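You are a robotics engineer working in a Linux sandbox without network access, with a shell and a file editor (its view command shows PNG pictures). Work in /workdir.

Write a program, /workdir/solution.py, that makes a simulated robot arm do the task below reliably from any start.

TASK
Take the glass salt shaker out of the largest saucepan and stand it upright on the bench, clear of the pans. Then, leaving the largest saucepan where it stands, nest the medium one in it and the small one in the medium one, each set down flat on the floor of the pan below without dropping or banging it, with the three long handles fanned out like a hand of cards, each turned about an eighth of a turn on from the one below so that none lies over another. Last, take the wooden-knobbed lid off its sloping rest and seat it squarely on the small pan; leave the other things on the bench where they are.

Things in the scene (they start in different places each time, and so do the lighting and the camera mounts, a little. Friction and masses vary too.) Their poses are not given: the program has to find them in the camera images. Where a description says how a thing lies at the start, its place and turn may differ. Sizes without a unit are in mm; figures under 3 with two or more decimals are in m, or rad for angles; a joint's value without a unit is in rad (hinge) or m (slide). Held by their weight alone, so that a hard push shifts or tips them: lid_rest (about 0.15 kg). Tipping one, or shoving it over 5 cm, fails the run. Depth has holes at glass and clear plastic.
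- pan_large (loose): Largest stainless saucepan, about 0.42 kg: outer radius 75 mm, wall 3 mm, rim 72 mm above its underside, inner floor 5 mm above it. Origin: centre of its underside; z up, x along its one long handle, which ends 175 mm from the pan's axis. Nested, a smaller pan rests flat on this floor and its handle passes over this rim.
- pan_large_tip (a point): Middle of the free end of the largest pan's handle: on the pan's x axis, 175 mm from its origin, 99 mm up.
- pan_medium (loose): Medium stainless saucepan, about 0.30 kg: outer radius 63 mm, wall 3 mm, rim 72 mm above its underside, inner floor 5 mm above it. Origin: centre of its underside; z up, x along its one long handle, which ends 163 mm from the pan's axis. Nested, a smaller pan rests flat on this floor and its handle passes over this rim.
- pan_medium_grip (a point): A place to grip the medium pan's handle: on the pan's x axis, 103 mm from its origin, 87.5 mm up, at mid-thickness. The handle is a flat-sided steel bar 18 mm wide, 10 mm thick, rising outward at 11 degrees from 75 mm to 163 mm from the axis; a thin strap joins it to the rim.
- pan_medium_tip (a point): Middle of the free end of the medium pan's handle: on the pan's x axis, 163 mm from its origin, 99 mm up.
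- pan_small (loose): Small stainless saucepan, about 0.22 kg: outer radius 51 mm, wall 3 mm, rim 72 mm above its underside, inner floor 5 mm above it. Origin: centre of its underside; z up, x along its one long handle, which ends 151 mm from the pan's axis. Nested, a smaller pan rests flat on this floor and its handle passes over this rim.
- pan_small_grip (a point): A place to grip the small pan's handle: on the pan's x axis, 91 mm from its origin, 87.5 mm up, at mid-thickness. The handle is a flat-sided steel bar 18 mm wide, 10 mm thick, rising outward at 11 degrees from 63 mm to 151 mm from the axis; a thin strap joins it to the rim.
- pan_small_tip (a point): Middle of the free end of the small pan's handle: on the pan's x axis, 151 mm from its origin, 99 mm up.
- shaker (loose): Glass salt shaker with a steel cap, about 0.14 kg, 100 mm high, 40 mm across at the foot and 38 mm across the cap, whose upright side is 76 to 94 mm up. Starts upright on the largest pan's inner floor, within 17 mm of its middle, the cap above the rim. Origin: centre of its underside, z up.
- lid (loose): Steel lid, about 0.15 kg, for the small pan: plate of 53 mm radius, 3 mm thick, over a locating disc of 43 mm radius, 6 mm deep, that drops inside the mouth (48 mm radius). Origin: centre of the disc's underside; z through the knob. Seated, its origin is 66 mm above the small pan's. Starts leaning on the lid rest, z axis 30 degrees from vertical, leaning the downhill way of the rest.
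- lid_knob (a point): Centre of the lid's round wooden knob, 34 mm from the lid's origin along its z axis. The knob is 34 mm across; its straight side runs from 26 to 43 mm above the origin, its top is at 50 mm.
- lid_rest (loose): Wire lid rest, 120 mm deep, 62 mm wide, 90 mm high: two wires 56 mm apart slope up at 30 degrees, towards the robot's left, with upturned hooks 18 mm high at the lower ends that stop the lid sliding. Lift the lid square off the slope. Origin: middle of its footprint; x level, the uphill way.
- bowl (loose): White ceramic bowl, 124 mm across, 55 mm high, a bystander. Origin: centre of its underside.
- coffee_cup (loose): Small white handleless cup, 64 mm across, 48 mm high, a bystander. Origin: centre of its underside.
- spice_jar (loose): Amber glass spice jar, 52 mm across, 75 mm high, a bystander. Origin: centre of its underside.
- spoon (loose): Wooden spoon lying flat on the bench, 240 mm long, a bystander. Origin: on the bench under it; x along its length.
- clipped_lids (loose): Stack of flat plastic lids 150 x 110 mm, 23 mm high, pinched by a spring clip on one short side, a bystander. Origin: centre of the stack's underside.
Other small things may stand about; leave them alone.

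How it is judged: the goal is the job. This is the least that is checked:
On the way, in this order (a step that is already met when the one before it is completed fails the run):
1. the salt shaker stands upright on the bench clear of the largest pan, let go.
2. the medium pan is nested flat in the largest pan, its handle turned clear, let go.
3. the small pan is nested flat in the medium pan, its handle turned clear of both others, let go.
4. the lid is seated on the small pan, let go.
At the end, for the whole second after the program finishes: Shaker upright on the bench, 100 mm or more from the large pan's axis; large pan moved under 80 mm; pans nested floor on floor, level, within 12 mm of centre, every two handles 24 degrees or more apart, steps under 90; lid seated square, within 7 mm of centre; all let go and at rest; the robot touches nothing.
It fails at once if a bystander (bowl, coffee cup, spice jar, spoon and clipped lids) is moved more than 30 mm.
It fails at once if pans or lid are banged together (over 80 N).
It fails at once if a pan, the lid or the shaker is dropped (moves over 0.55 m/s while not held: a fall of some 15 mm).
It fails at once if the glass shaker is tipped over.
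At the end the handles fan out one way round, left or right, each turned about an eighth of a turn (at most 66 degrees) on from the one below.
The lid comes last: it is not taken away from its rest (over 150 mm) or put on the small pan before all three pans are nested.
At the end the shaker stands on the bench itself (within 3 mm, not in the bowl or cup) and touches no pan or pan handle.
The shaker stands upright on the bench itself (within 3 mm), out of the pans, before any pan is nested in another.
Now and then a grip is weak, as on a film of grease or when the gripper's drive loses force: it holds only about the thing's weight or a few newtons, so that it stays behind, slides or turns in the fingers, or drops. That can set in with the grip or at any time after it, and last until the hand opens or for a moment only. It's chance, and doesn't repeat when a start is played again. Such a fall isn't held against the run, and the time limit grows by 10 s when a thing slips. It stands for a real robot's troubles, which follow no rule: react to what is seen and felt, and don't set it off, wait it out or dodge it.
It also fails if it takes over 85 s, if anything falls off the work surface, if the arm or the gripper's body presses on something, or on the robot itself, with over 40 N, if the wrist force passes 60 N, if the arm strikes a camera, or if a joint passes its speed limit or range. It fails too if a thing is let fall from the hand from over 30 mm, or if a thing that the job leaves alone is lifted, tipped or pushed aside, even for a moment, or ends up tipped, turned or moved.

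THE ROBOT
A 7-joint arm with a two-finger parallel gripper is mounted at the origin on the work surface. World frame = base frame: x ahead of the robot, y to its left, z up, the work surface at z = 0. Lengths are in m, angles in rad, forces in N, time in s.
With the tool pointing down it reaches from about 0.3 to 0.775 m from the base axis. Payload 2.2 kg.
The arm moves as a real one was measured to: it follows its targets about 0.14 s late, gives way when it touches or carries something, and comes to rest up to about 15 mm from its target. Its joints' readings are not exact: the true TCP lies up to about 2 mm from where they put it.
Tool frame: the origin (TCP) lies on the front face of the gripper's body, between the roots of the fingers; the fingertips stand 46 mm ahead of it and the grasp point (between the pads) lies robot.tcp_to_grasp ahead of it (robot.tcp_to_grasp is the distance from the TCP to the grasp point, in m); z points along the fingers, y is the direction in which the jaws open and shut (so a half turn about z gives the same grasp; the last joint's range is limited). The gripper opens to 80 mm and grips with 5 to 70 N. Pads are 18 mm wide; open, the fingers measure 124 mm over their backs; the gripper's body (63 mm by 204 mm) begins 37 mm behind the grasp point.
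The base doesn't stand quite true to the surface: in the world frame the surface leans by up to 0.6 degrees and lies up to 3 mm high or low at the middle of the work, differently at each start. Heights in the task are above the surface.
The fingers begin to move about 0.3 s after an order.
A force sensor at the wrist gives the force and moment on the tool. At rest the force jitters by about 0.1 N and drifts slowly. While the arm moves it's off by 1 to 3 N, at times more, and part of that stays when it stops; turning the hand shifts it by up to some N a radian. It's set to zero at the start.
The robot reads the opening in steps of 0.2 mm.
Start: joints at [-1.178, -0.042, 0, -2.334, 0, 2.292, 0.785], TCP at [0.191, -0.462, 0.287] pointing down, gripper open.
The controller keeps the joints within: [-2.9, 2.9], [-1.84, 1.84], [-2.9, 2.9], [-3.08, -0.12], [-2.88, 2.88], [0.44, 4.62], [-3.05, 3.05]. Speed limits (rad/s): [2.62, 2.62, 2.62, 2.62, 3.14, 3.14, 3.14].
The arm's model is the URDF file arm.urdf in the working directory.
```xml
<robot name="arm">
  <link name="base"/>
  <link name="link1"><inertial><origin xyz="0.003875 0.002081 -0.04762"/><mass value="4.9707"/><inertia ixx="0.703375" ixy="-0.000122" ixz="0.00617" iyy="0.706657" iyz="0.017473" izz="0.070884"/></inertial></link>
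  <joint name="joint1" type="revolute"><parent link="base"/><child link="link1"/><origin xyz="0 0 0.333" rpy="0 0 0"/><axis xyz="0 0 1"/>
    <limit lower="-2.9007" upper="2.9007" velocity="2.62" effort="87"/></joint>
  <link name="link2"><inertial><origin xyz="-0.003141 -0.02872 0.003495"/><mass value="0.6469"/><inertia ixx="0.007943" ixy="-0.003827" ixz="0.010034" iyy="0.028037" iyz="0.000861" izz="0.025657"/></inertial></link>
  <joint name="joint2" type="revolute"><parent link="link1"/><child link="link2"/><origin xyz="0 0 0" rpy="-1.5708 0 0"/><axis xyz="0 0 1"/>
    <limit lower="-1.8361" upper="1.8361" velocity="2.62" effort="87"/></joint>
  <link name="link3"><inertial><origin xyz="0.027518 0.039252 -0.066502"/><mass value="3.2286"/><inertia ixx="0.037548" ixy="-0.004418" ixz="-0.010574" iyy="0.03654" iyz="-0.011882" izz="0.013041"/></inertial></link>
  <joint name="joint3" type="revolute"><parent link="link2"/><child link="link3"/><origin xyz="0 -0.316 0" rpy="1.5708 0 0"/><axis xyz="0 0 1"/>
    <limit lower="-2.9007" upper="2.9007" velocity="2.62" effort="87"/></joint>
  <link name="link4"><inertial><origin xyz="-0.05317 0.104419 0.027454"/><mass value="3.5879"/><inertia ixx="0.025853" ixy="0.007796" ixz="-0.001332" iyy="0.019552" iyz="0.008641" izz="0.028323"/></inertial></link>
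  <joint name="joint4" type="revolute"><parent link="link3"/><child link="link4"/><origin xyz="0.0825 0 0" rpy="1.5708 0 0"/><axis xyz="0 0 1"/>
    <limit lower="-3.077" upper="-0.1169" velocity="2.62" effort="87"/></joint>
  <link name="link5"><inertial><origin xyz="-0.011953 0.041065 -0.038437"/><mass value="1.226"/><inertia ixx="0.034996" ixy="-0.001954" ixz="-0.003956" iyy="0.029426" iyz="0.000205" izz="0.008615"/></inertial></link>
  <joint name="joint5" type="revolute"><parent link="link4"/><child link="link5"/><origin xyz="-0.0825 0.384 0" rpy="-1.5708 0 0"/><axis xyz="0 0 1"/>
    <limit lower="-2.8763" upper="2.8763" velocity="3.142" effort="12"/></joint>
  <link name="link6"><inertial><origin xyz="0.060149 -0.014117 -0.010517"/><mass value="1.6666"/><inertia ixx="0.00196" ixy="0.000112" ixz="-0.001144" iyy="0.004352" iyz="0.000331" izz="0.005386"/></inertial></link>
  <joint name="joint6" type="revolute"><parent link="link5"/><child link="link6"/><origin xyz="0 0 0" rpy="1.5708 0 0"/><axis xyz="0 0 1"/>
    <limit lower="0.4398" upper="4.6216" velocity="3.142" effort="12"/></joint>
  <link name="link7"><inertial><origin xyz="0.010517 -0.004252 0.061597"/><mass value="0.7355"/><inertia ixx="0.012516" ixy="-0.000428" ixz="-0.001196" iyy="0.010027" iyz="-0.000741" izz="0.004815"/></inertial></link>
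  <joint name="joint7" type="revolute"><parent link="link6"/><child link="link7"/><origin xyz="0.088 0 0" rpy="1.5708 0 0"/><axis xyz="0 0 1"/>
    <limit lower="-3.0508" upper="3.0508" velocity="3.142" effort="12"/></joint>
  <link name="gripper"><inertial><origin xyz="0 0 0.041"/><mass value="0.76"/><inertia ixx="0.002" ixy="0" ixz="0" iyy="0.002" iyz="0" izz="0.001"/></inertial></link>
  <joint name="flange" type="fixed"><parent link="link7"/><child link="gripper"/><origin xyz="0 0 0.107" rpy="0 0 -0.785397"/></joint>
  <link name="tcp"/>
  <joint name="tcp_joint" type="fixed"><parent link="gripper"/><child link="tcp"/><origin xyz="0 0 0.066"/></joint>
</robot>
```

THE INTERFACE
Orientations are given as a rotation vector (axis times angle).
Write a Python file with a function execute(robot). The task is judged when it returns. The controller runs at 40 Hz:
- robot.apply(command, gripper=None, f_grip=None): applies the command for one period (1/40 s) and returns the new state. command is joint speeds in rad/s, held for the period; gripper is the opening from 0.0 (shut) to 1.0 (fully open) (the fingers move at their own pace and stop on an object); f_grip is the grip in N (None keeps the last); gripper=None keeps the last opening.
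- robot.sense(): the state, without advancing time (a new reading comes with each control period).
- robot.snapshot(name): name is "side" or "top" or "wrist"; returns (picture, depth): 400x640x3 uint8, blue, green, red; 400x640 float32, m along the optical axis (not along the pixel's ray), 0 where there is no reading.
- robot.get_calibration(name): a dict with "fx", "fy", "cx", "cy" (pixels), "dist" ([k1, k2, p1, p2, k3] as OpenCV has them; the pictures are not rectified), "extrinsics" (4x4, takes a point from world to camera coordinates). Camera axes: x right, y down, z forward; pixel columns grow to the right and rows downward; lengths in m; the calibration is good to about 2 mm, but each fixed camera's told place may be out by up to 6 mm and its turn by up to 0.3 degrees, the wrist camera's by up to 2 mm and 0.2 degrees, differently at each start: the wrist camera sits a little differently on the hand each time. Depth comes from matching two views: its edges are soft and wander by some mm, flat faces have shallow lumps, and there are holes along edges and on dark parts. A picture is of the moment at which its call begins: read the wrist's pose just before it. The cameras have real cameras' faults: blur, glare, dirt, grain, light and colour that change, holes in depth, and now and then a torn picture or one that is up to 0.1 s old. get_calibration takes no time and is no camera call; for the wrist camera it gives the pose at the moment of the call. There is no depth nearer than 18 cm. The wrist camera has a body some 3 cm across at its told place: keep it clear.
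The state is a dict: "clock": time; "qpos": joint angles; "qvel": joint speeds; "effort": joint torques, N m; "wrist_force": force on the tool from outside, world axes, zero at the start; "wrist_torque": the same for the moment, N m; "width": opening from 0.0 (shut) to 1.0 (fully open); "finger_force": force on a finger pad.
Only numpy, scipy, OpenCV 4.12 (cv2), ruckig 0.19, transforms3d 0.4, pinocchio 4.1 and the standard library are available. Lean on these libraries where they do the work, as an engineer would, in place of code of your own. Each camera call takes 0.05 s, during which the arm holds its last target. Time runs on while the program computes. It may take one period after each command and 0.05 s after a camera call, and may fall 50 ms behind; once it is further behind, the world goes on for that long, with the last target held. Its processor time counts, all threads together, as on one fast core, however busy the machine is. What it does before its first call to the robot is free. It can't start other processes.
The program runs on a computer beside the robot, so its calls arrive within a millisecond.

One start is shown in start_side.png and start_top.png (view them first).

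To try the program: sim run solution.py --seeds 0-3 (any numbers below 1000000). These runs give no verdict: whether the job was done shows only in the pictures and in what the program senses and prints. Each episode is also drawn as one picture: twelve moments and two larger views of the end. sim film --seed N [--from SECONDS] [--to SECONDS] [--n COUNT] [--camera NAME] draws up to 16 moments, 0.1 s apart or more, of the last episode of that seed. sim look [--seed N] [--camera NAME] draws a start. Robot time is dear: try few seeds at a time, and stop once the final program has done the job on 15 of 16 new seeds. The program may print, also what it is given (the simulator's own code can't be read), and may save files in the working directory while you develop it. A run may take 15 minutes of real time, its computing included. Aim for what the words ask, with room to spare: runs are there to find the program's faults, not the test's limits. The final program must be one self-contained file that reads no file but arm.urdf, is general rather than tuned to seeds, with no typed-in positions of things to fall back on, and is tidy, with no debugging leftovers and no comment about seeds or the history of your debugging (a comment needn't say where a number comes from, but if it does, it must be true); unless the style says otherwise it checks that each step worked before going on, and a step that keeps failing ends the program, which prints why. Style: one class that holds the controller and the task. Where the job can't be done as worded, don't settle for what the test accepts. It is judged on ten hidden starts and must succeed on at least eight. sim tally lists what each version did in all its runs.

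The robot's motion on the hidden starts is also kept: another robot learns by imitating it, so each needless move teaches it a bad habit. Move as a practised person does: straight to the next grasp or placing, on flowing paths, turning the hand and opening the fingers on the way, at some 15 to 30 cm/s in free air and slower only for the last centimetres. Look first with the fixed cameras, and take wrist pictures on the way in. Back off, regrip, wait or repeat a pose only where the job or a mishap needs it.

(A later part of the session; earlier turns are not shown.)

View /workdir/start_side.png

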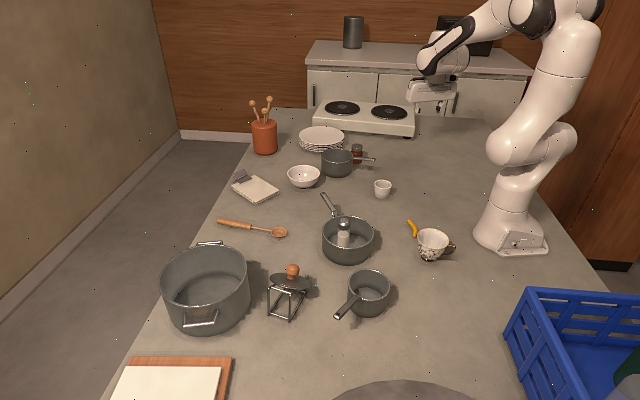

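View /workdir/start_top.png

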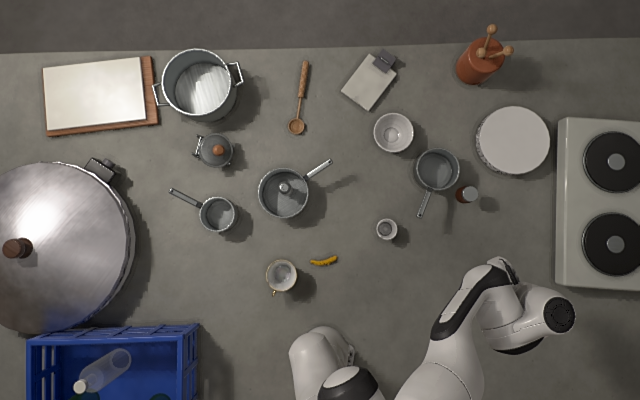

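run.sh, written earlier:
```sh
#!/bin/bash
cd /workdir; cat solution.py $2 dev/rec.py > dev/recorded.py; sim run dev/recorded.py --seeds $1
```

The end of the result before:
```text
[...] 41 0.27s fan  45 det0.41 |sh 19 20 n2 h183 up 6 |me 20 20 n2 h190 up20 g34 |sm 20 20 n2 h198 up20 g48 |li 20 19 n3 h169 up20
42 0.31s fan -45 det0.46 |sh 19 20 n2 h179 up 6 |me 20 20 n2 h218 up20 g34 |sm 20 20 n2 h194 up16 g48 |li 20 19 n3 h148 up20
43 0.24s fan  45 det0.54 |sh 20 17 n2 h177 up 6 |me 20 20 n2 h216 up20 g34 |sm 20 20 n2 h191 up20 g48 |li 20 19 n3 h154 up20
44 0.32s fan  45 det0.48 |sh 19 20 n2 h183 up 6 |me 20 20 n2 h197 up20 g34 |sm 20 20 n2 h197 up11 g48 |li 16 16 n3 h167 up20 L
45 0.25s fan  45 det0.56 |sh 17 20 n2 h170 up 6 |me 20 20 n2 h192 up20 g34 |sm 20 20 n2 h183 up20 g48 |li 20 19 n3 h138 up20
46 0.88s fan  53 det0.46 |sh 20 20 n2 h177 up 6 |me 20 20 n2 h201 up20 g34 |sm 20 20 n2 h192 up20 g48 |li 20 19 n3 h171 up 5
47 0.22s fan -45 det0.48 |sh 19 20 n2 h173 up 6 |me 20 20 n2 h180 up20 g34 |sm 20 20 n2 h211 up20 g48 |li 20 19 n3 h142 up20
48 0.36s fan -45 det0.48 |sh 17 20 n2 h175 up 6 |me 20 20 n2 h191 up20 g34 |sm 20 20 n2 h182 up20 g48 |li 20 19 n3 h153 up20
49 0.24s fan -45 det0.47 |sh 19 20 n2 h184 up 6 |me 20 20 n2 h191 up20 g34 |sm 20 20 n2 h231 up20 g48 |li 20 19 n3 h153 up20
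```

```bash
cd /workdir && cat > dev/t14.py <<'E'
import sys; sys.path.insert(0,'.')
from solution import *
from armsim import Fake
np.set_printoptions(precision=0,suppress=True,linewidth=200)
for k in map(int,sys.argv[1:]):
    r=Fake(k); r.apply=lambda *a:0; c=PanNester(r); c.survey(); st=c.plan([c.shaker,c.medium,c.small,c.lid]); P=c.poses(); del P[c.shaker]
    for t in (c.medium,c.small): P[t]=c.goal_of(t,P,c.fan)
    print(k,np.degrees(c.fan),c.lid.pose*1e3,np.degrees(st[3][1][3]),c.large.pose*1e3); tree=c.obstacles(c.lid,P); h=c.hand_outline(.058)
    for p,hold,a,b in sorted(c.ways_to_move(c.lid,P,c.goal_of(c.lid,P,0)),key=lambda w:w[0])[:9]: print('  ',round(p,1),np.degrees([hold.upright,a[3],b[3]]),round(c.clearance(tree,h,a)*1e3,1),round(c.stretch(a),2))
E
python3 dev/t14.py 1 19 46;  python3 dev/t12.py 1 19 46 21
```

View /workdir/dev/a.png

```text
1 45.0 [  604.   277.    64. -1047.   453.   262.] 45.0 [ 612.   20.    5. 1658.    0.    0.]
   0.2 [   0. -112. -112.] 20.0 0.0
   0.2 [ 0. 68. 68.] 20.0 0.0
   0.5 [ 0. 45. 45.] 17.6 0.0
   1.6 [ 0. 90. 90.] 18.0 0.0
   3.3 [  0. -90. -90.] 14.7 0.0
   3.9 [ 30. -60. -14.] 20.0 0.0
   3.9 [ 30. 120. 166.] 20.0 0.0
   4.1 [ 30. 120.  74.] 20.0 0.0
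   4.2 [ 30. -60. -60.] 20.0 0.0
19 -45.0 [  608.   337.    61. -2094.   453.  -262.] 60.00000000000001 [500. 120.   2. 977.   0.   0.]
   12.3 [15. 60. 14.] 15.7 0.0
   12.4 [ 15.  60. 106.] 15.7 0.0
   12.5 [15. 60. 60.] 15.7 0.0
   12.8 [30. 60. 14.] 20.0 0.0
   12.9 [ 30.  60. 106.] 20.0 0.0
   13.1 [30. 60. 60.] 20.0 0.0
   15.4 [ 30. 240. 194.] 20.0 0.33
   16.3 [ 30. 240. 240.] 20.0 0.33
   16.5 [ 0. 90. 90.] 10.0 0.0
46 53.0 [  624.   235.    62. -1222.   492.   179.] 45.0 [ 480.  104.    1. 5376.    0.    0.]
   0.1 [ 0. 45. 45.] 20.0 0.0
   3.7 [  0. 112. 112.] 16.0 0.0
   5.5 [ 15. -70. -70.] 13.6 0.0
   5.5 [ 15. 110. 110.] 13.6 0.0
   5.6 [ 15. 110.  64.] 13.6 0.0
   5.7 [ 15. -70. -24.] 13.6 0.0
   5.7 [ 15. 110. 156.] 13.6 0.0
   9.1 [ 0. 68. 68.] 9.0 0.0
   9.4 [ 0. 90. 90.] 8.8 0.0
```

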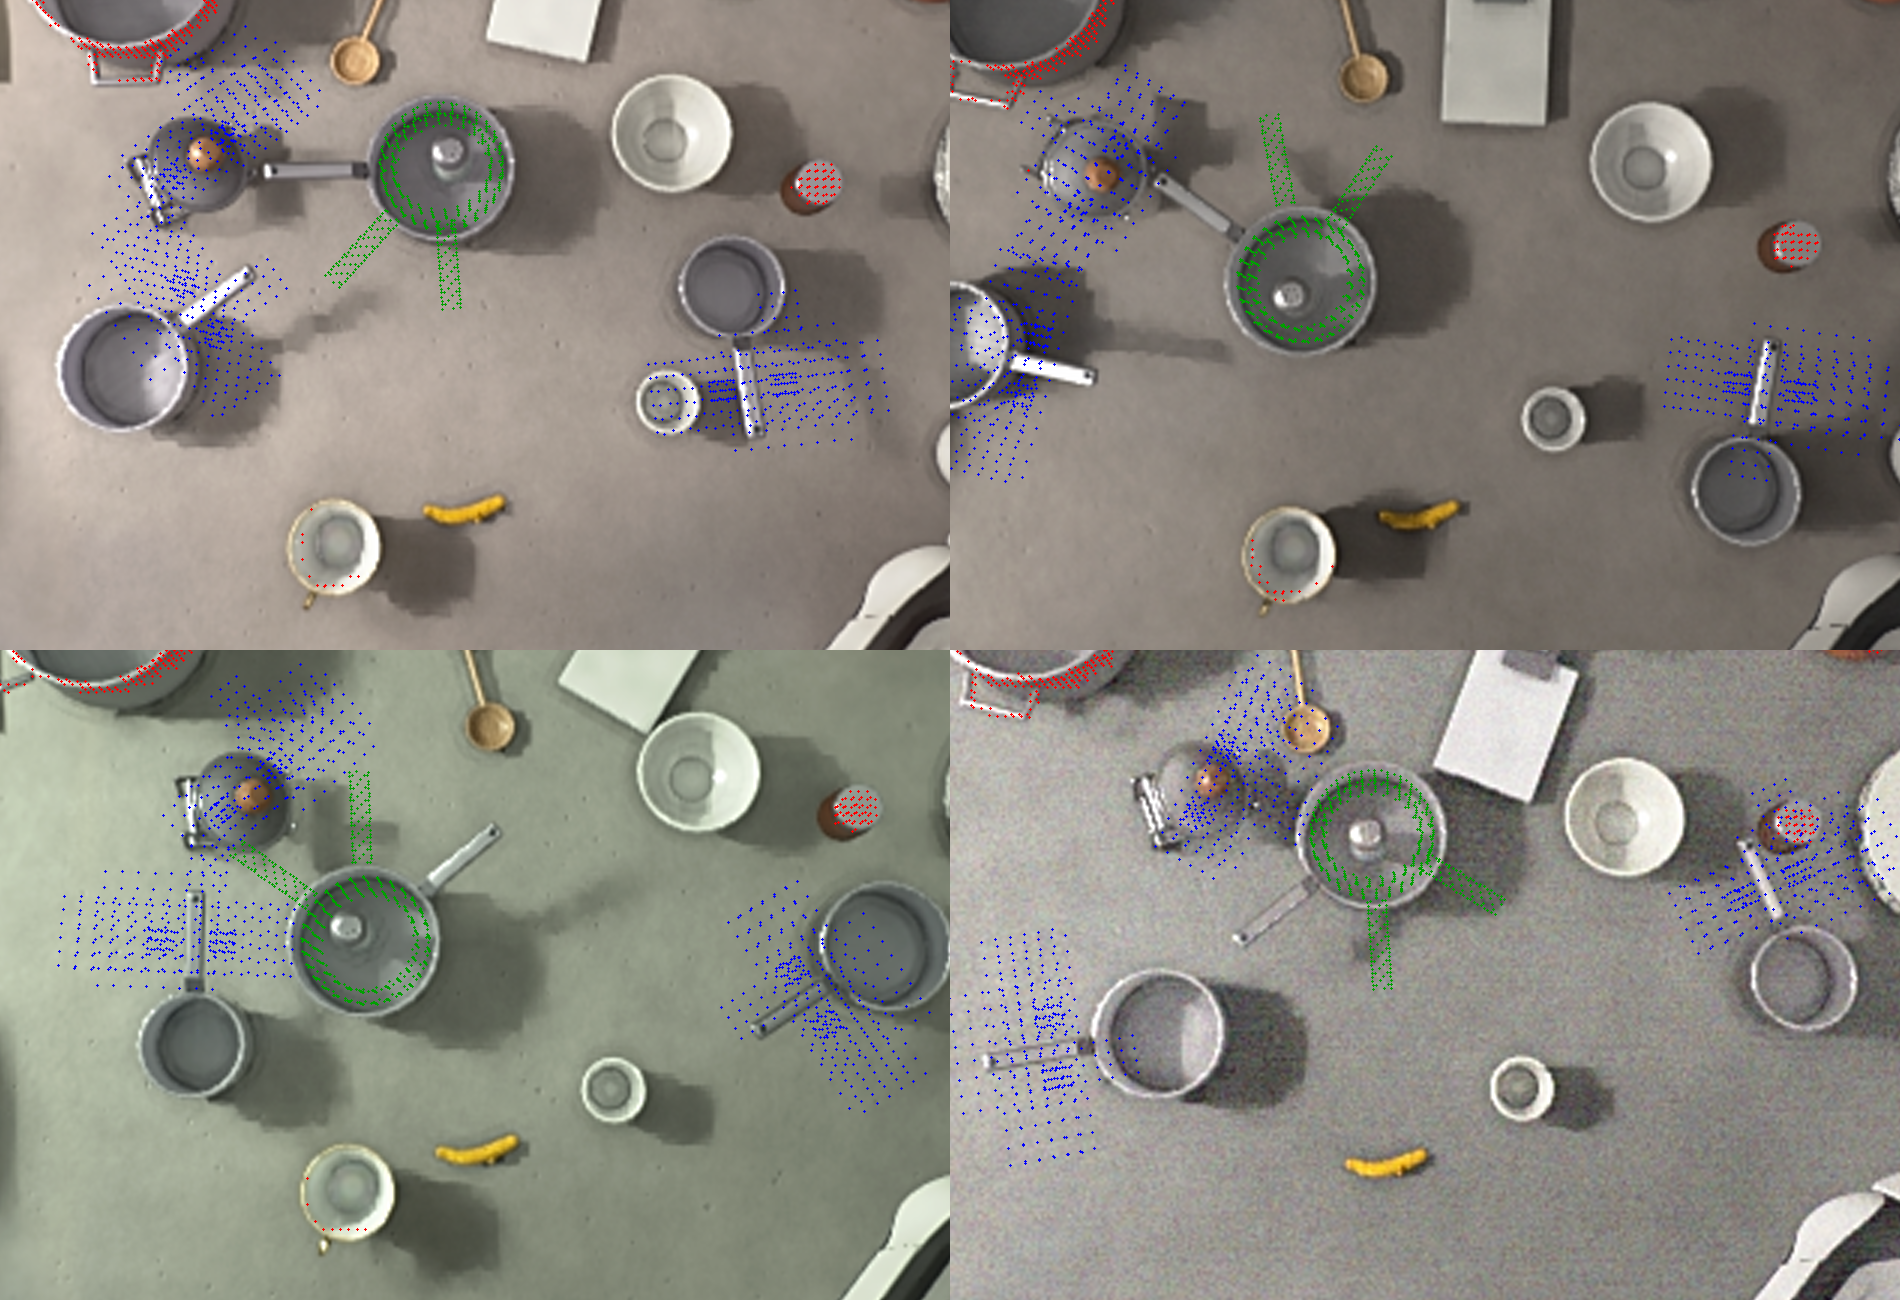

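```bash
cd /workdir && PYTHONPATH=dev:$PYTHONPATH python3 - <<'E'
from ed import *
rep("""                lift[:3] = 0.025 * self.rotation(pose)[:, 2] + 0.04 * UP[:3]
                crowding = tightness(thing.outline, pose + lift)
""","""                lift = self.off_slope(pose) + 0.04 * UP
                crowding = tightness(thing.outline, pose + self.off_slope(pose), pose + lift)
""")
rep("way.append(start + np.r_[0.025 * self.rotation(thing.pose)[:, 2], 0, 0, 0])","way.append(start + self.off_slope(thing.pose))")
rep("self.go(grasp + np.r_[0.03 * self.rotation(grasp)[:, 2], 0, 0, 0])","self.go(grasp + self.off_slope(grasp, 0.03))")
rep("""    def hand_for(self""",'''    @classmethod
    def off_slope(cls, pose, distance=0.025):
        """The step along a pose's own z axis."""
        return np.r_[distance * cls.rotation(pose)[:, 2], 0, 0, 0]

    def hand_for(self''')
rep("if score < 0.28:","if score < 0.24:")
save()
E
cat > dev/t15.py <<'E'
import sys; sys.path.insert(0,'.')
from solution import *
from armsim import Fake
np.set_printoptions(precision=0,suppress=True,linewidth=200)
for k in map(int,sys.argv[1:]):
    r=Fake(k); r.apply=lambda *a:0; c=PanNester(r); c.survey()
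    for fan in FANS:
        P=c.poses(); del P[c.shaker]; o=[]
        for t in (c.medium,c.small,c.lid):
            g=c.goal_of(t,P,fan); w=sorted(c.ways_to_move(t,P,g),key=lambda w:w[0])[:2]; P[t]=g
            o.append([(round(float(p),1),int(np.degrees(a[3])),int(np.degrees(b[3]))) for p,h,a,b in w])
        print(k,round(np.degrees(fan)),*o)
E
python3 dev/t15.py 46 21 19
```

```text
46 45 [(0.0, 121, -6), (0.0, -58, 173)] [(0.5, -3, 38), (0.5, 176, 218)] [(32.4, 22, 22), (33.7, 180, 180)]
46 -45 [(0.0, 121, -96), (0.0, -58, 83)] [(0.5, 176, 38), (1.0, 176, 38)] [(0.1, 0, 0), (0.1, 180, 180)]
46 37 [(0.5, -58, 165), (0.5, 121, -14)] [(2.0, -3, 22), (2.0, 176, 202)] [(17.1, 110, 110), (17.2, 110, 64)]
46 -37 [(0.5, -58, 91), (0.5, 121, -88)] [(2.0, 176, 54), (2.9, 176, 54)] [(0.1, 45, 45), (0.1, -90, -90)]
46 53 [(0.0, 121, 1), (0.0, -58, 181)] [(0.5, -3, 54), (0.9, -3, 54)] [(18.7, 45, 45), (22.4, 112, 112)]
46 -53 [(0.0, -58, 75), (0.0, 121, -104)] [(0.5, -3, 202), (0.5, 176, 22)] [(0.1, -22, -22), (0.1, 157, 157)]
21 45 [(0.0, 101, 177), (0.5, 101, 177)] [(2.6, -155, 42), (2.7, -155, 42)] [(0.1, 45, 45), (0.1, -90, -90)]
21 -45 [(12.1, 101, 87), (12.6, 101, 87)] [(0.5, 25, 42), (1.0, 25, 42)] [(47.6, 45, 45), (50.3, 0, 0)]
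21 37 [(0.5, 101, 169), (2.4, -79, -10)] [(4.3, 25, 206), (4.4, 25, 206)] [(0.1, 45, 45), (0.1, 67, 67)]
21 -37 [(0.5, 101, 95), (2.4, -79, -84)] [(2.6, 25, 58), (2.9, 25, 58)] [(45.5, -112, -112), (45.5, 67, 67)]
21 53 [(0.0, 101, 184), (0.5, 101, 184)] [(0.5, 25, -122), (1.3, 25, -122)] [(0.1, 67, 67), (0.1, -112, -112)]
21 -53 [(56.9, 101, 79), (57.4, 101, 79)] [(0.5, 25, 26), (0.9, 25, 26)] [(38.5, -112, -112), (38.5, 67, 67)]
19 45 [(0.0, 77, -79), (0.5, 77, -79)] [(0.5, -6, 145), (1.0, -6, 145)] [(12.2, 60, 14), (12.3, 60, 105)]
19 -45 [(0.0, 77, 191), (0.5, 77, 191)] [(0.5, -6, -34), (1.0, -6, -34)] [(12.3, 60, 14), (12.4, 60, 105)]
19 37 [(0.5, 77, -86), (3.7, 77, -86)] [(2.0, -6, 130), (2.9, -6, 130)] [(12.3, 60, 14), (12.4, 60, 105)]
19 -37 [(0.5, 77, 199), (3.7, 77, 199)] [(2.0, -6, -18), (2.9, -6, -18)] [(12.3, 60, 14), (12.4, 60, 105)]
19 53 [(0.0, 77, -71), (0.5, 77, -71)] [(0.5, -6, 162), (0.9, -6, 162)] [(12.3, 60, 14), (12.4, 60, 105)]
19 -53 [(0.0, 77, 183), (0.5, 77, 183)] [(0.5, -6, -49), (0.9, -6, -49)] [(12.4, 60, 105), (12.4, 60, 14)]
```

```bash
cd /workdir && dev/run.sh 105,28,57,49 | tee /tmp/o.txt; python3 dev/ends.py $(grep -o '/workdir/pics/[^ ]*png' /tmp/o.txt); python3 dev/dips.py 30 31 32 33; python3 dev/marg.py 30 31 32 33; grep -h "lower\|see_hold" ev/r3[0-3].txt | cut -c1-110; sim tally | tail -2
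```

View /workdir/dev/a.png

```text
seed 105: ran (42.78 s, 2.02 s of it while the program computed)
  peaks (forces smoothed over 0.04 s; joint_speed as a share of its limit): {'wrist_N': 12.12, 'joint_speed': 0.63}
  printed:
    At 11.0 s the medium pan couldn't be gripped.
    At 31.3 s the lid was held too weakly.
    record 32 pics 45 final (from large): [  0.7  -2.    5.2 -45.6] [ -0.1  -0.7  10.1 -89.6] [-97.4 129.1  -0.  -67. ] [   0.9    1.3   75.7 -158.7]
seed 28: ran (61.63 s, 6.67 s of it while the program computed)
  peaks (forces smoothed over 0.04 s; joint_speed as a share of its limit): {'wrist_N': 8.5, 'joint_speed': 0.78}
  printed:
    At 30.4 s the lid isn't in its place.
    At 41.4 s the lid isn't in its place.
    At 52.4 s the lid isn't in its place.
    At 57.0 s the lid was held too weakly.
    Stopped: the lid was held too weakly, after 4 tries.
    record 33 pics 83 final (from large): [  0.8  -0.8   5.6 -44.7] [   1.2    0.3   10.5 -105.2] [-167.2   92.2   -1.1  -55. ] [ -14.4   17.2   82.  -165. ]
seed 57: ran (32.44 s, 1.22 s of it while the program computed)
  peaks (forces smoothed over 0.04 s; joint_speed as a share of its limit): {'wrist_N': 8.29, 'joint_speed': 0.54}
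  printed:
    At 12.8 s the medium pan was held too weakly.
    record 31 pics 28 final (from large): [  0.6   0.8   4.8 -44.8] [  2.1   1.    9.8 -89.3] [ -93.5 -164.9   -1.6   51. ] [  3.2   2.   75.7 -19. ]
seed 49: ran (31.27 s, 1.02 s of it while the program computed)
  peaks (forces smoothed over 0.04 s; joint_speed as a share of its limit): {'wrist_N': 7.27, 'joint_speed': 0.65}
  printed:
    record 30 pics 28 final (from large): [  0.3   0.7   5.1 -44.4] [  0.6   1.6   9.9 -88.5] [-95.  118.1   1.1 -11. ] [  1.4   3.6  76.1 -81. ]
seed 28 drawn, picture: /workdir/pics/film_95_28.png
seed 49 drawn, picture: /workdir/pics/film_95_49.png
seed 57 drawn, picture: /workdir/pics/film_95_57.png
seed 105 drawn, picture: /workdir/pics/film_95_105.png
4 run
30 grips 4
31 medium pan 11.01 after 0.18 [48, 42, 41, 40, 40, 70, 70, 70, 70, 70]
31 grips 4
32 lid 31.25 after 0.18 [33, 29, 27, 27, 27, 27, 27, 27, 27, 27]
32 grips 5
33 lid 57.03 after 0.15 [26, 22, 21, 21, 20, 20, 20, 20, 20, 20]
33 grips 7
30 {'medium pan': (0.92, 1.03), 'small pan': (0.86, 1.03)}
31 {'medium pan': (0.82, 0.97), 'small pan': (0.88, 1.1)}
32 {'medium pan': (0.95, 1.17), 'small pan': (0.82, 1.13)}
33 {'medium pan': (0.88, 0.94), 'small pan': (0.88, 1.14)}
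  5.22-  6.54 lower ['shaker'] 68ms (None, ([-0.9,  0.5, -0.9]))
 12.48- 14.03 lower ['medium pan'] 88ms (None, ([ 0.3, -0.2, -0.5]))
 19.56- 20.88 lower ['small pan'] 62ms (None, ([-0.2,  0.4, -0.7]))
 27.18- 28.31 lower ['lid'] 91ms (None, ([-0.3,  0.4, -0.1]))
  6.12-  7.45 lower ['shaker'] 69ms (None, ([-0.5, -0.2, -0.9]))
 12.73- 12.91 see_hold ['medium pan'] 155ms (([-2.4, -0.8,  0. ]), np.float64(-3.124110838153676))
 14.38- 15.98 lower ['medium pan'] 77ms (None, ([ 0.3, -0.5,  2.4]))
 21.47- 22.87 lower ['small pan'] 67ms (None, ([ 0.1, -0.3, -1.5]))
 28.67- 29.67 lower ['lid'] 79ms (None, ([-0.4,  0.4, -0.5]))
  5.87-  7.22 lower ['shaker'] 70ms (None, ([-0.8,  0. , -1.5]))
 18.00- 19.52 lower ['medium pan'] 95ms (None, ([-0.3, -0.3, -0.3]))
 26.23- 27.57 lower ['small pan'] 104ms (None, ([-0.5,  0.3, -1.4]))
 31.73- 32.35 lower ['lid'] 52ms (None, ([-0.4, -0.2,  2. ]))
 38.92- 40.00 lower ['lid'] 71ms (None, ([-0.8,  0.3, -1.4]))
  6.26-  7.58 lower ['shaker'] 61ms (None, ([-0.6, -0. , -0.9]))
 13.03- 14.33 lower ['medium pan'] 67ms (None, ([ 0.1, -0.7,  1.1]))
 20.81- 22.13 lower ['small pan'] 99ms (None, ([-0.1,  0.3, -0.5]))
 27.94- 28.99 lower ['lid'] 61ms (None, ([0.5, 0.2, 5.3]))
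 39.02- 39.99 lower ['lid'] 71ms (None, ([0.3, 0.7, 4.7]))
 50.06- 51.01 lower ['lid'] 84ms (None, ([0.8, 0.3, 4.7]))
 57.31- 57.96 lower ['lid'] 45ms (None, ([ 0.1, -0.2, -0.5]))
version 14, dev/recorded.py: 4 runs, on seeds 28,49,57,105; peak wrist force 12 N, highest fall 6 mm, largest shift of a thing to be left alone 1 mm
The program as it stands hasn't run.
```

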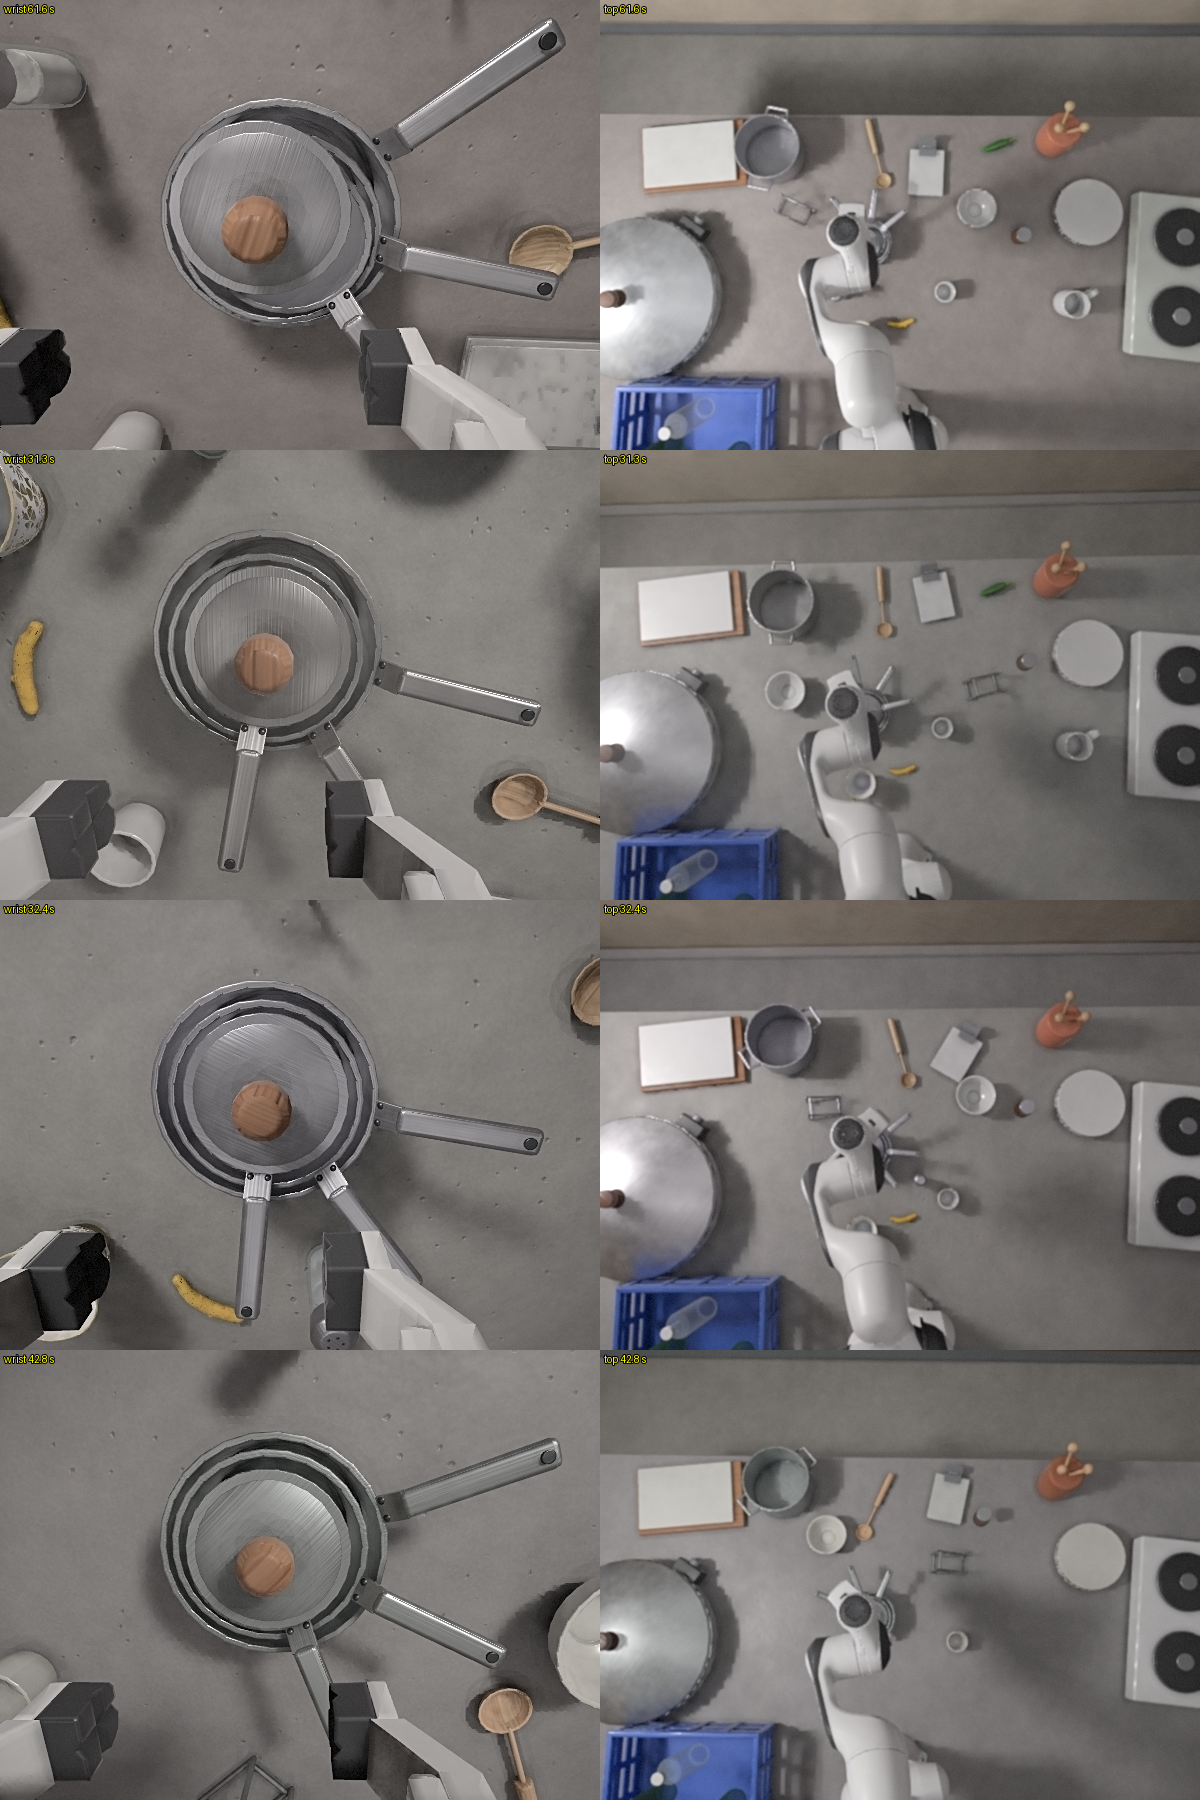

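```bash
cd /workdir && awk '$1+0>20.5 && $1+0<43' ev/r33.txt | grep -v "ms (0," | cut -c1-200 | head -120; echo; awk '$1+0>7 && $1+0<17' ev/r32.txt | cut -c1-200; grep "fit \['large" ev/r33.txt | head -3
```

```bash
cd /workdir && sim film --seed 28 --from 24.2 --to 30.2 --n 16 --camera wrist; sim film --seed 105 --from 8.8 --to 11.6 --n 12 --camera wrist;
```

```text
 20.81- 22.13 lower ['small pan'] 99ms (None, ([-0.1,  0.3, -0.5]))
 22.16- 22.22 plan [] 65ms (np.float64(-45.0), [([70., 70.])])
 22.22- 23.07 withdraw ['small pan'] 55ms 
 23.27- 23.27 fit ['small pan'] 11ms (627, ([503.9, 113.4,  12. , 325.4,   0.5,  -0.3]))
 23.37- 23.37 fit ['small pan'] 10ms (672, ([504.1, 113.4,  11.9, 325.3,   0.4,  -0.3]))
 23.47- 23.47 fit ['small pan'] 10ms (882, ([504.3, 113.5,  11.8, 325.7,   0.6,  -0.5]))
 23.97- 23.97 fit ['lid'] 9ms (450, ([ 628.1,  346. ,   59.8, -121.2,   26.5,  -16.1]))
 24.07- 24.07 fit ['lid'] 9ms (781, ([ 612.9,  329.5,   59.7, -115. ,   28. ,  -13.1]))
 24.17- 24.22 fit ['lid'] 11ms (750, ([ 613. ,  328.8,   59.4, -115.5,   27.5,  -13.1]))
 23.49- 25.52 pick ['lid'] 395ms 
 25.52- 25.52 carry_path ['lid'] 16ms [(([600.1, 301.9, 110.3]), 0.25), (([600.1, 301.9, 163.9]), 0.65), (([504.1, 113.4, 163.9]), 0.5)]
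 25.52- 25.79 secure ['lid'] 11ms 
 25.79- 27.94 follow [] 125ms 
 27.94- 28.99 lower ['lid'] 61ms (None, ([0.5, 0.2, 5.3]))
 29.02- 29.92 withdraw ['lid'] 59ms 
 30.14- 30.14 fit ['lid'] 11ms (856, ([ 504.9,  114.9,   83.3, -110. ,    0.6,   -0.5]))
 30.24- 30.24 fit ['lid'] 10ms (845, ([ 504.8,  115. ,   83.3, -110. ,    0.7,   -0.3]))
 30.34- 30.34 fit ['lid'] 13ms (876, ([ 504.8,  115.4,   83.4, -110. ,    0.7,   -0.6]))
 31.32- 31.32 fit ['lid'] 10ms (897, ([ 504.9,  115.2,   83.4, -110. ,    0.6,   -0.6]))
 31.32- 31.32 fit ['lid'] 10ms (902, ([ 505.1,  114.9,   83.4, -110. ,    0.7,   -0.3]))
 31.32- 31.32 search ['lid'] 23ms 
 31.39- 31.39 fit ['lid'] 20ms (917, ([ 505. ,  114.9,   83.5, -110. ,    0.7,   -0.4]))
 31.49- 31.49 fit ['lid'] 19ms (880, ([ 505.1,  114.9,   83.5, -110. ,    0.6,   -0.4]))
 31.59- 31.59 fit ['lid'] 15ms (911, ([ 504.9,  115.3,   83.4, -110. ,    0.6,   -0.4]))
 32.79- 33.35 search ['small pan'] 667ms 
 34.30- 34.91 search ['small pan'] 732ms 
 35.86- 36.82 search ['small pan'] 1152ms 
 30.37- 36.82 recover ['lid'] 3119ms 
 36.82- 36.87 plan [] 38ms (np.float64(-45.0), [([90., 90.])])
 36.94- 36.94 fit ['lid'] 20ms (813, ([ 505.4,  115.7,   83.1, -110. ,    0.6,   -0.5]))
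 37.04- 37.04 fit ['lid'] 23ms (834, ([ 505.1,  115.9,   83.1, -110. ,    0.7,   -0.5]))
 37.14- 37.14 fit ['lid'] 21ms (774, ([ 505.1,  116. ,   83. , -110. ,    0.5,   -0.4]))
 36.87- 38.42 pick ['lid'] 219ms 
 38.42- 38.42 carry_path ['lid'] 19ms [(([505.2, 115.8, 147.9]), 0.3), (([504.1, 113.4, 147.9]), 0.3)]
 38.42- 38.69 secure ['lid'] 16ms 
 38.69- 39.02 follow [] 22ms 
 39.02- 39.99 lower ['lid'] 71ms (None, ([0.3, 0.7, 4.7]))
 40.02- 40.92 withdraw ['lid'] 64ms 
 41.24- 41.24 fit ['lid'] 18ms (889, ([ 504.6,  113.4,   83.2, -110. ,    1. ,   -0.2]))
 41.34- 41.34 fit ['lid'] 18ms (881, ([ 504.2,  113.4,   83.2, -110. ,    1.1,   -0.2]))
 42.32- 42.32 fit ['lid'] 12ms (920, ([ 504.5,  113.5,   83.4, -110. ,    0.9,   -0.2]))
 42.32- 42.32 fit ['lid'] 15ms (914, ([ 504.5,  113.4,   83.4, -110. ,    0.9,   -0.1]))
 42.32- 42.32 search ['lid'] 36ms 
 42.39- 42.39 fit ['lid'] 16ms (918, ([ 504.5,  113.2,   83.4, -110. ,    1.1,   -0.3]))
 42.49- 42.49 fit ['lid'] 18ms (927, ([ 504.4,  113.4,   83.4, -110. ,    1.1,   -0.2]))
 42.59- 42.59 fit ['lid'] 15ms (882, ([ 504.7,  113.3,   83.4, -110. ,    0.9,   -0.2]))
 41.37- 47.85 recover ['lid'] 3193ms 

  7.24-  7.67 plan [] 441ms (np.float64(-45.0), [([-99. ,   6.7]), ([ 50. , 141.7]), ([135., 135.])])
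  7.67-  8.22 withdraw ['shaker'] 28ms 
  8.44-  8.44 fit ['shaker'] 7ms (91, ([322.4, 216.4,   3.4,   0. ,   0. ,  -0. ]))
  8.54-  8.54 fit ['shaker'] 6ms (79, ([323. , 216.5,   3.4,  -0. ,   0. ,   0. ]))
  8.64-  8.64 fit ['shaker'] 6ms (93, ([322.2, 216.5,   3.5,  -0. ,   0. ,   0. ]))
  8.74-  8.74 fit ['medium pan'] 9ms (955, ([542.6, 323.8,   3.1, 259.3,   0.3,   0.3]))
  8.84-  8.84 fit ['medium pan'] 9ms (886, ([543. , 323.9,   3.4, 259.5,   0.2,   0.1]))
  8.94-  8.94 fit ['medium pan'] 16ms (952, ([543.5, 323.9,   3.5, 259.4,   0.1,  -0.2]))
  8.67- 10.14 pick ['medium pan'] 211ms 
 10.14- 10.14 carry_path ['medium pan'] 36ms [(([525.2, 228.6, 218.8]), 0.65), (([510.7, 120.1, 218.8]), 0.65)]
 10.14- 10.97 secure ['medium pan'] 37ms EXC
 13.02- 13.02 fit ['medium pan'] 9ms (1452, ([536. , 336.5,   3.6, 279.1,   0.1,   0.3]))
 13.02- 13.02 fit ['medium pan'] 9ms (1465, ([536.1, 336.5,   3.5, 279. ,   0.2,   0.3]))
 13.02- 13.02 search ['medium pan'] 23ms 
 13.09- 13.09 fit ['medium pan'] 8ms (1463, ([536.3, 336.3,   3.5, 279.5,   0.2,   0. ]))
 13.19- 13.19 fit ['medium pan'] 8ms (1459, ([536.3, 336.4,   3.5, 278.8,   0.2,   0.2]))
 13.29- 13.29 fit ['medium pan'] 9ms (1470, ([536.1, 336.4,   3.4, 279.2,   0.2,   0.1]))
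 14.49- 14.49 fit ['large pan'] 22ms (1880, ([419.8,  87.5,   3.6,  67.2,   0. ,   0.2]))
 14.49- 14.49 fit ['large pan'] 21ms (1463, ([419.8,  87.6,   3.6,  66.8,  -0. ,   0.2]))
 14.49- 14.49 search ['large pan'] 51ms 
 14.57- 14.57 fit ['large pan'] 11ms (1469, ([419.9,  87.3,   3.6,  66.8,  -0.1,   0.2]))
 14.67- 14.67 fit ['large pan'] 11ms (1466, ([419.9,  87.3,   3.6,  67.3,  -0.1,   0.2]))
 14.77- 14.77 fit ['large pan'] 11ms (1475, ([419.9,  87.4,   3.6,  66.9,  -0. ,   0.2]))
 10.97- 14.79 recover ['medium pan'] 457ms 
 14.79- 14.90 plan [] 111ms (np.float64(-45.0), [([-80.9,  22. ]), ([ 50., 157.]), ([135., 135.])])
 14.97- 14.97 fit ['medium pan'] 12ms (936, ([535.9, 336.2,   3.4, 278. ,   0.2,   0.6]))
 15.07- 15.07 fit ['medium pan'] 20ms (921, ([535.8, 336.1,   3.6, 278.1,   0.2,   0.8]))
 15.18- 15.18 fit ['medium pan'] 11ms (903, ([538.3, 337.6,   3.4, 277.7,   0.2,   1.2]))
 14.90- 16.40 pick ['medium pan'] 153ms 
 16.40- 16.40 carry_path ['medium pan'] 43ms [(([551.4, 226.2, 221.5]), 0.65), (([522.8, 128.9, 221.5]), 0.65)]
 16.40- 16.68 secure ['medium pan'] 10ms 
 16.68- 18.00 follow [] 66ms 
  3.73-  3.73 fit ['large pan'] 12ms (1014, ([503. , 113. ,   1.3,  55. ,  -0.1,  -0.5]))
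  3.86-  3.86 fit ['large pan'] 11ms (1306, ([502.9, 113. ,   1.4,  55. ,  -0. ,  -0.4]))
  3.98-  3.98 fit ['large pan'] 13ms (1645, ([502.9, 113.3,   1.5,  55. ,  -0. ,  -0.5]))
```

```text
picture: /workdir/pics/part_13_28.png
picture: /workdir/pics/part_14_105.png
```

View /workdir/pics/part_13_28.png

View /workdir/pics/part_14_105.png

```bash
cd /workdir && python3 dev/plot.py 33 24.5 30
```

View /workdir/dev/a.png

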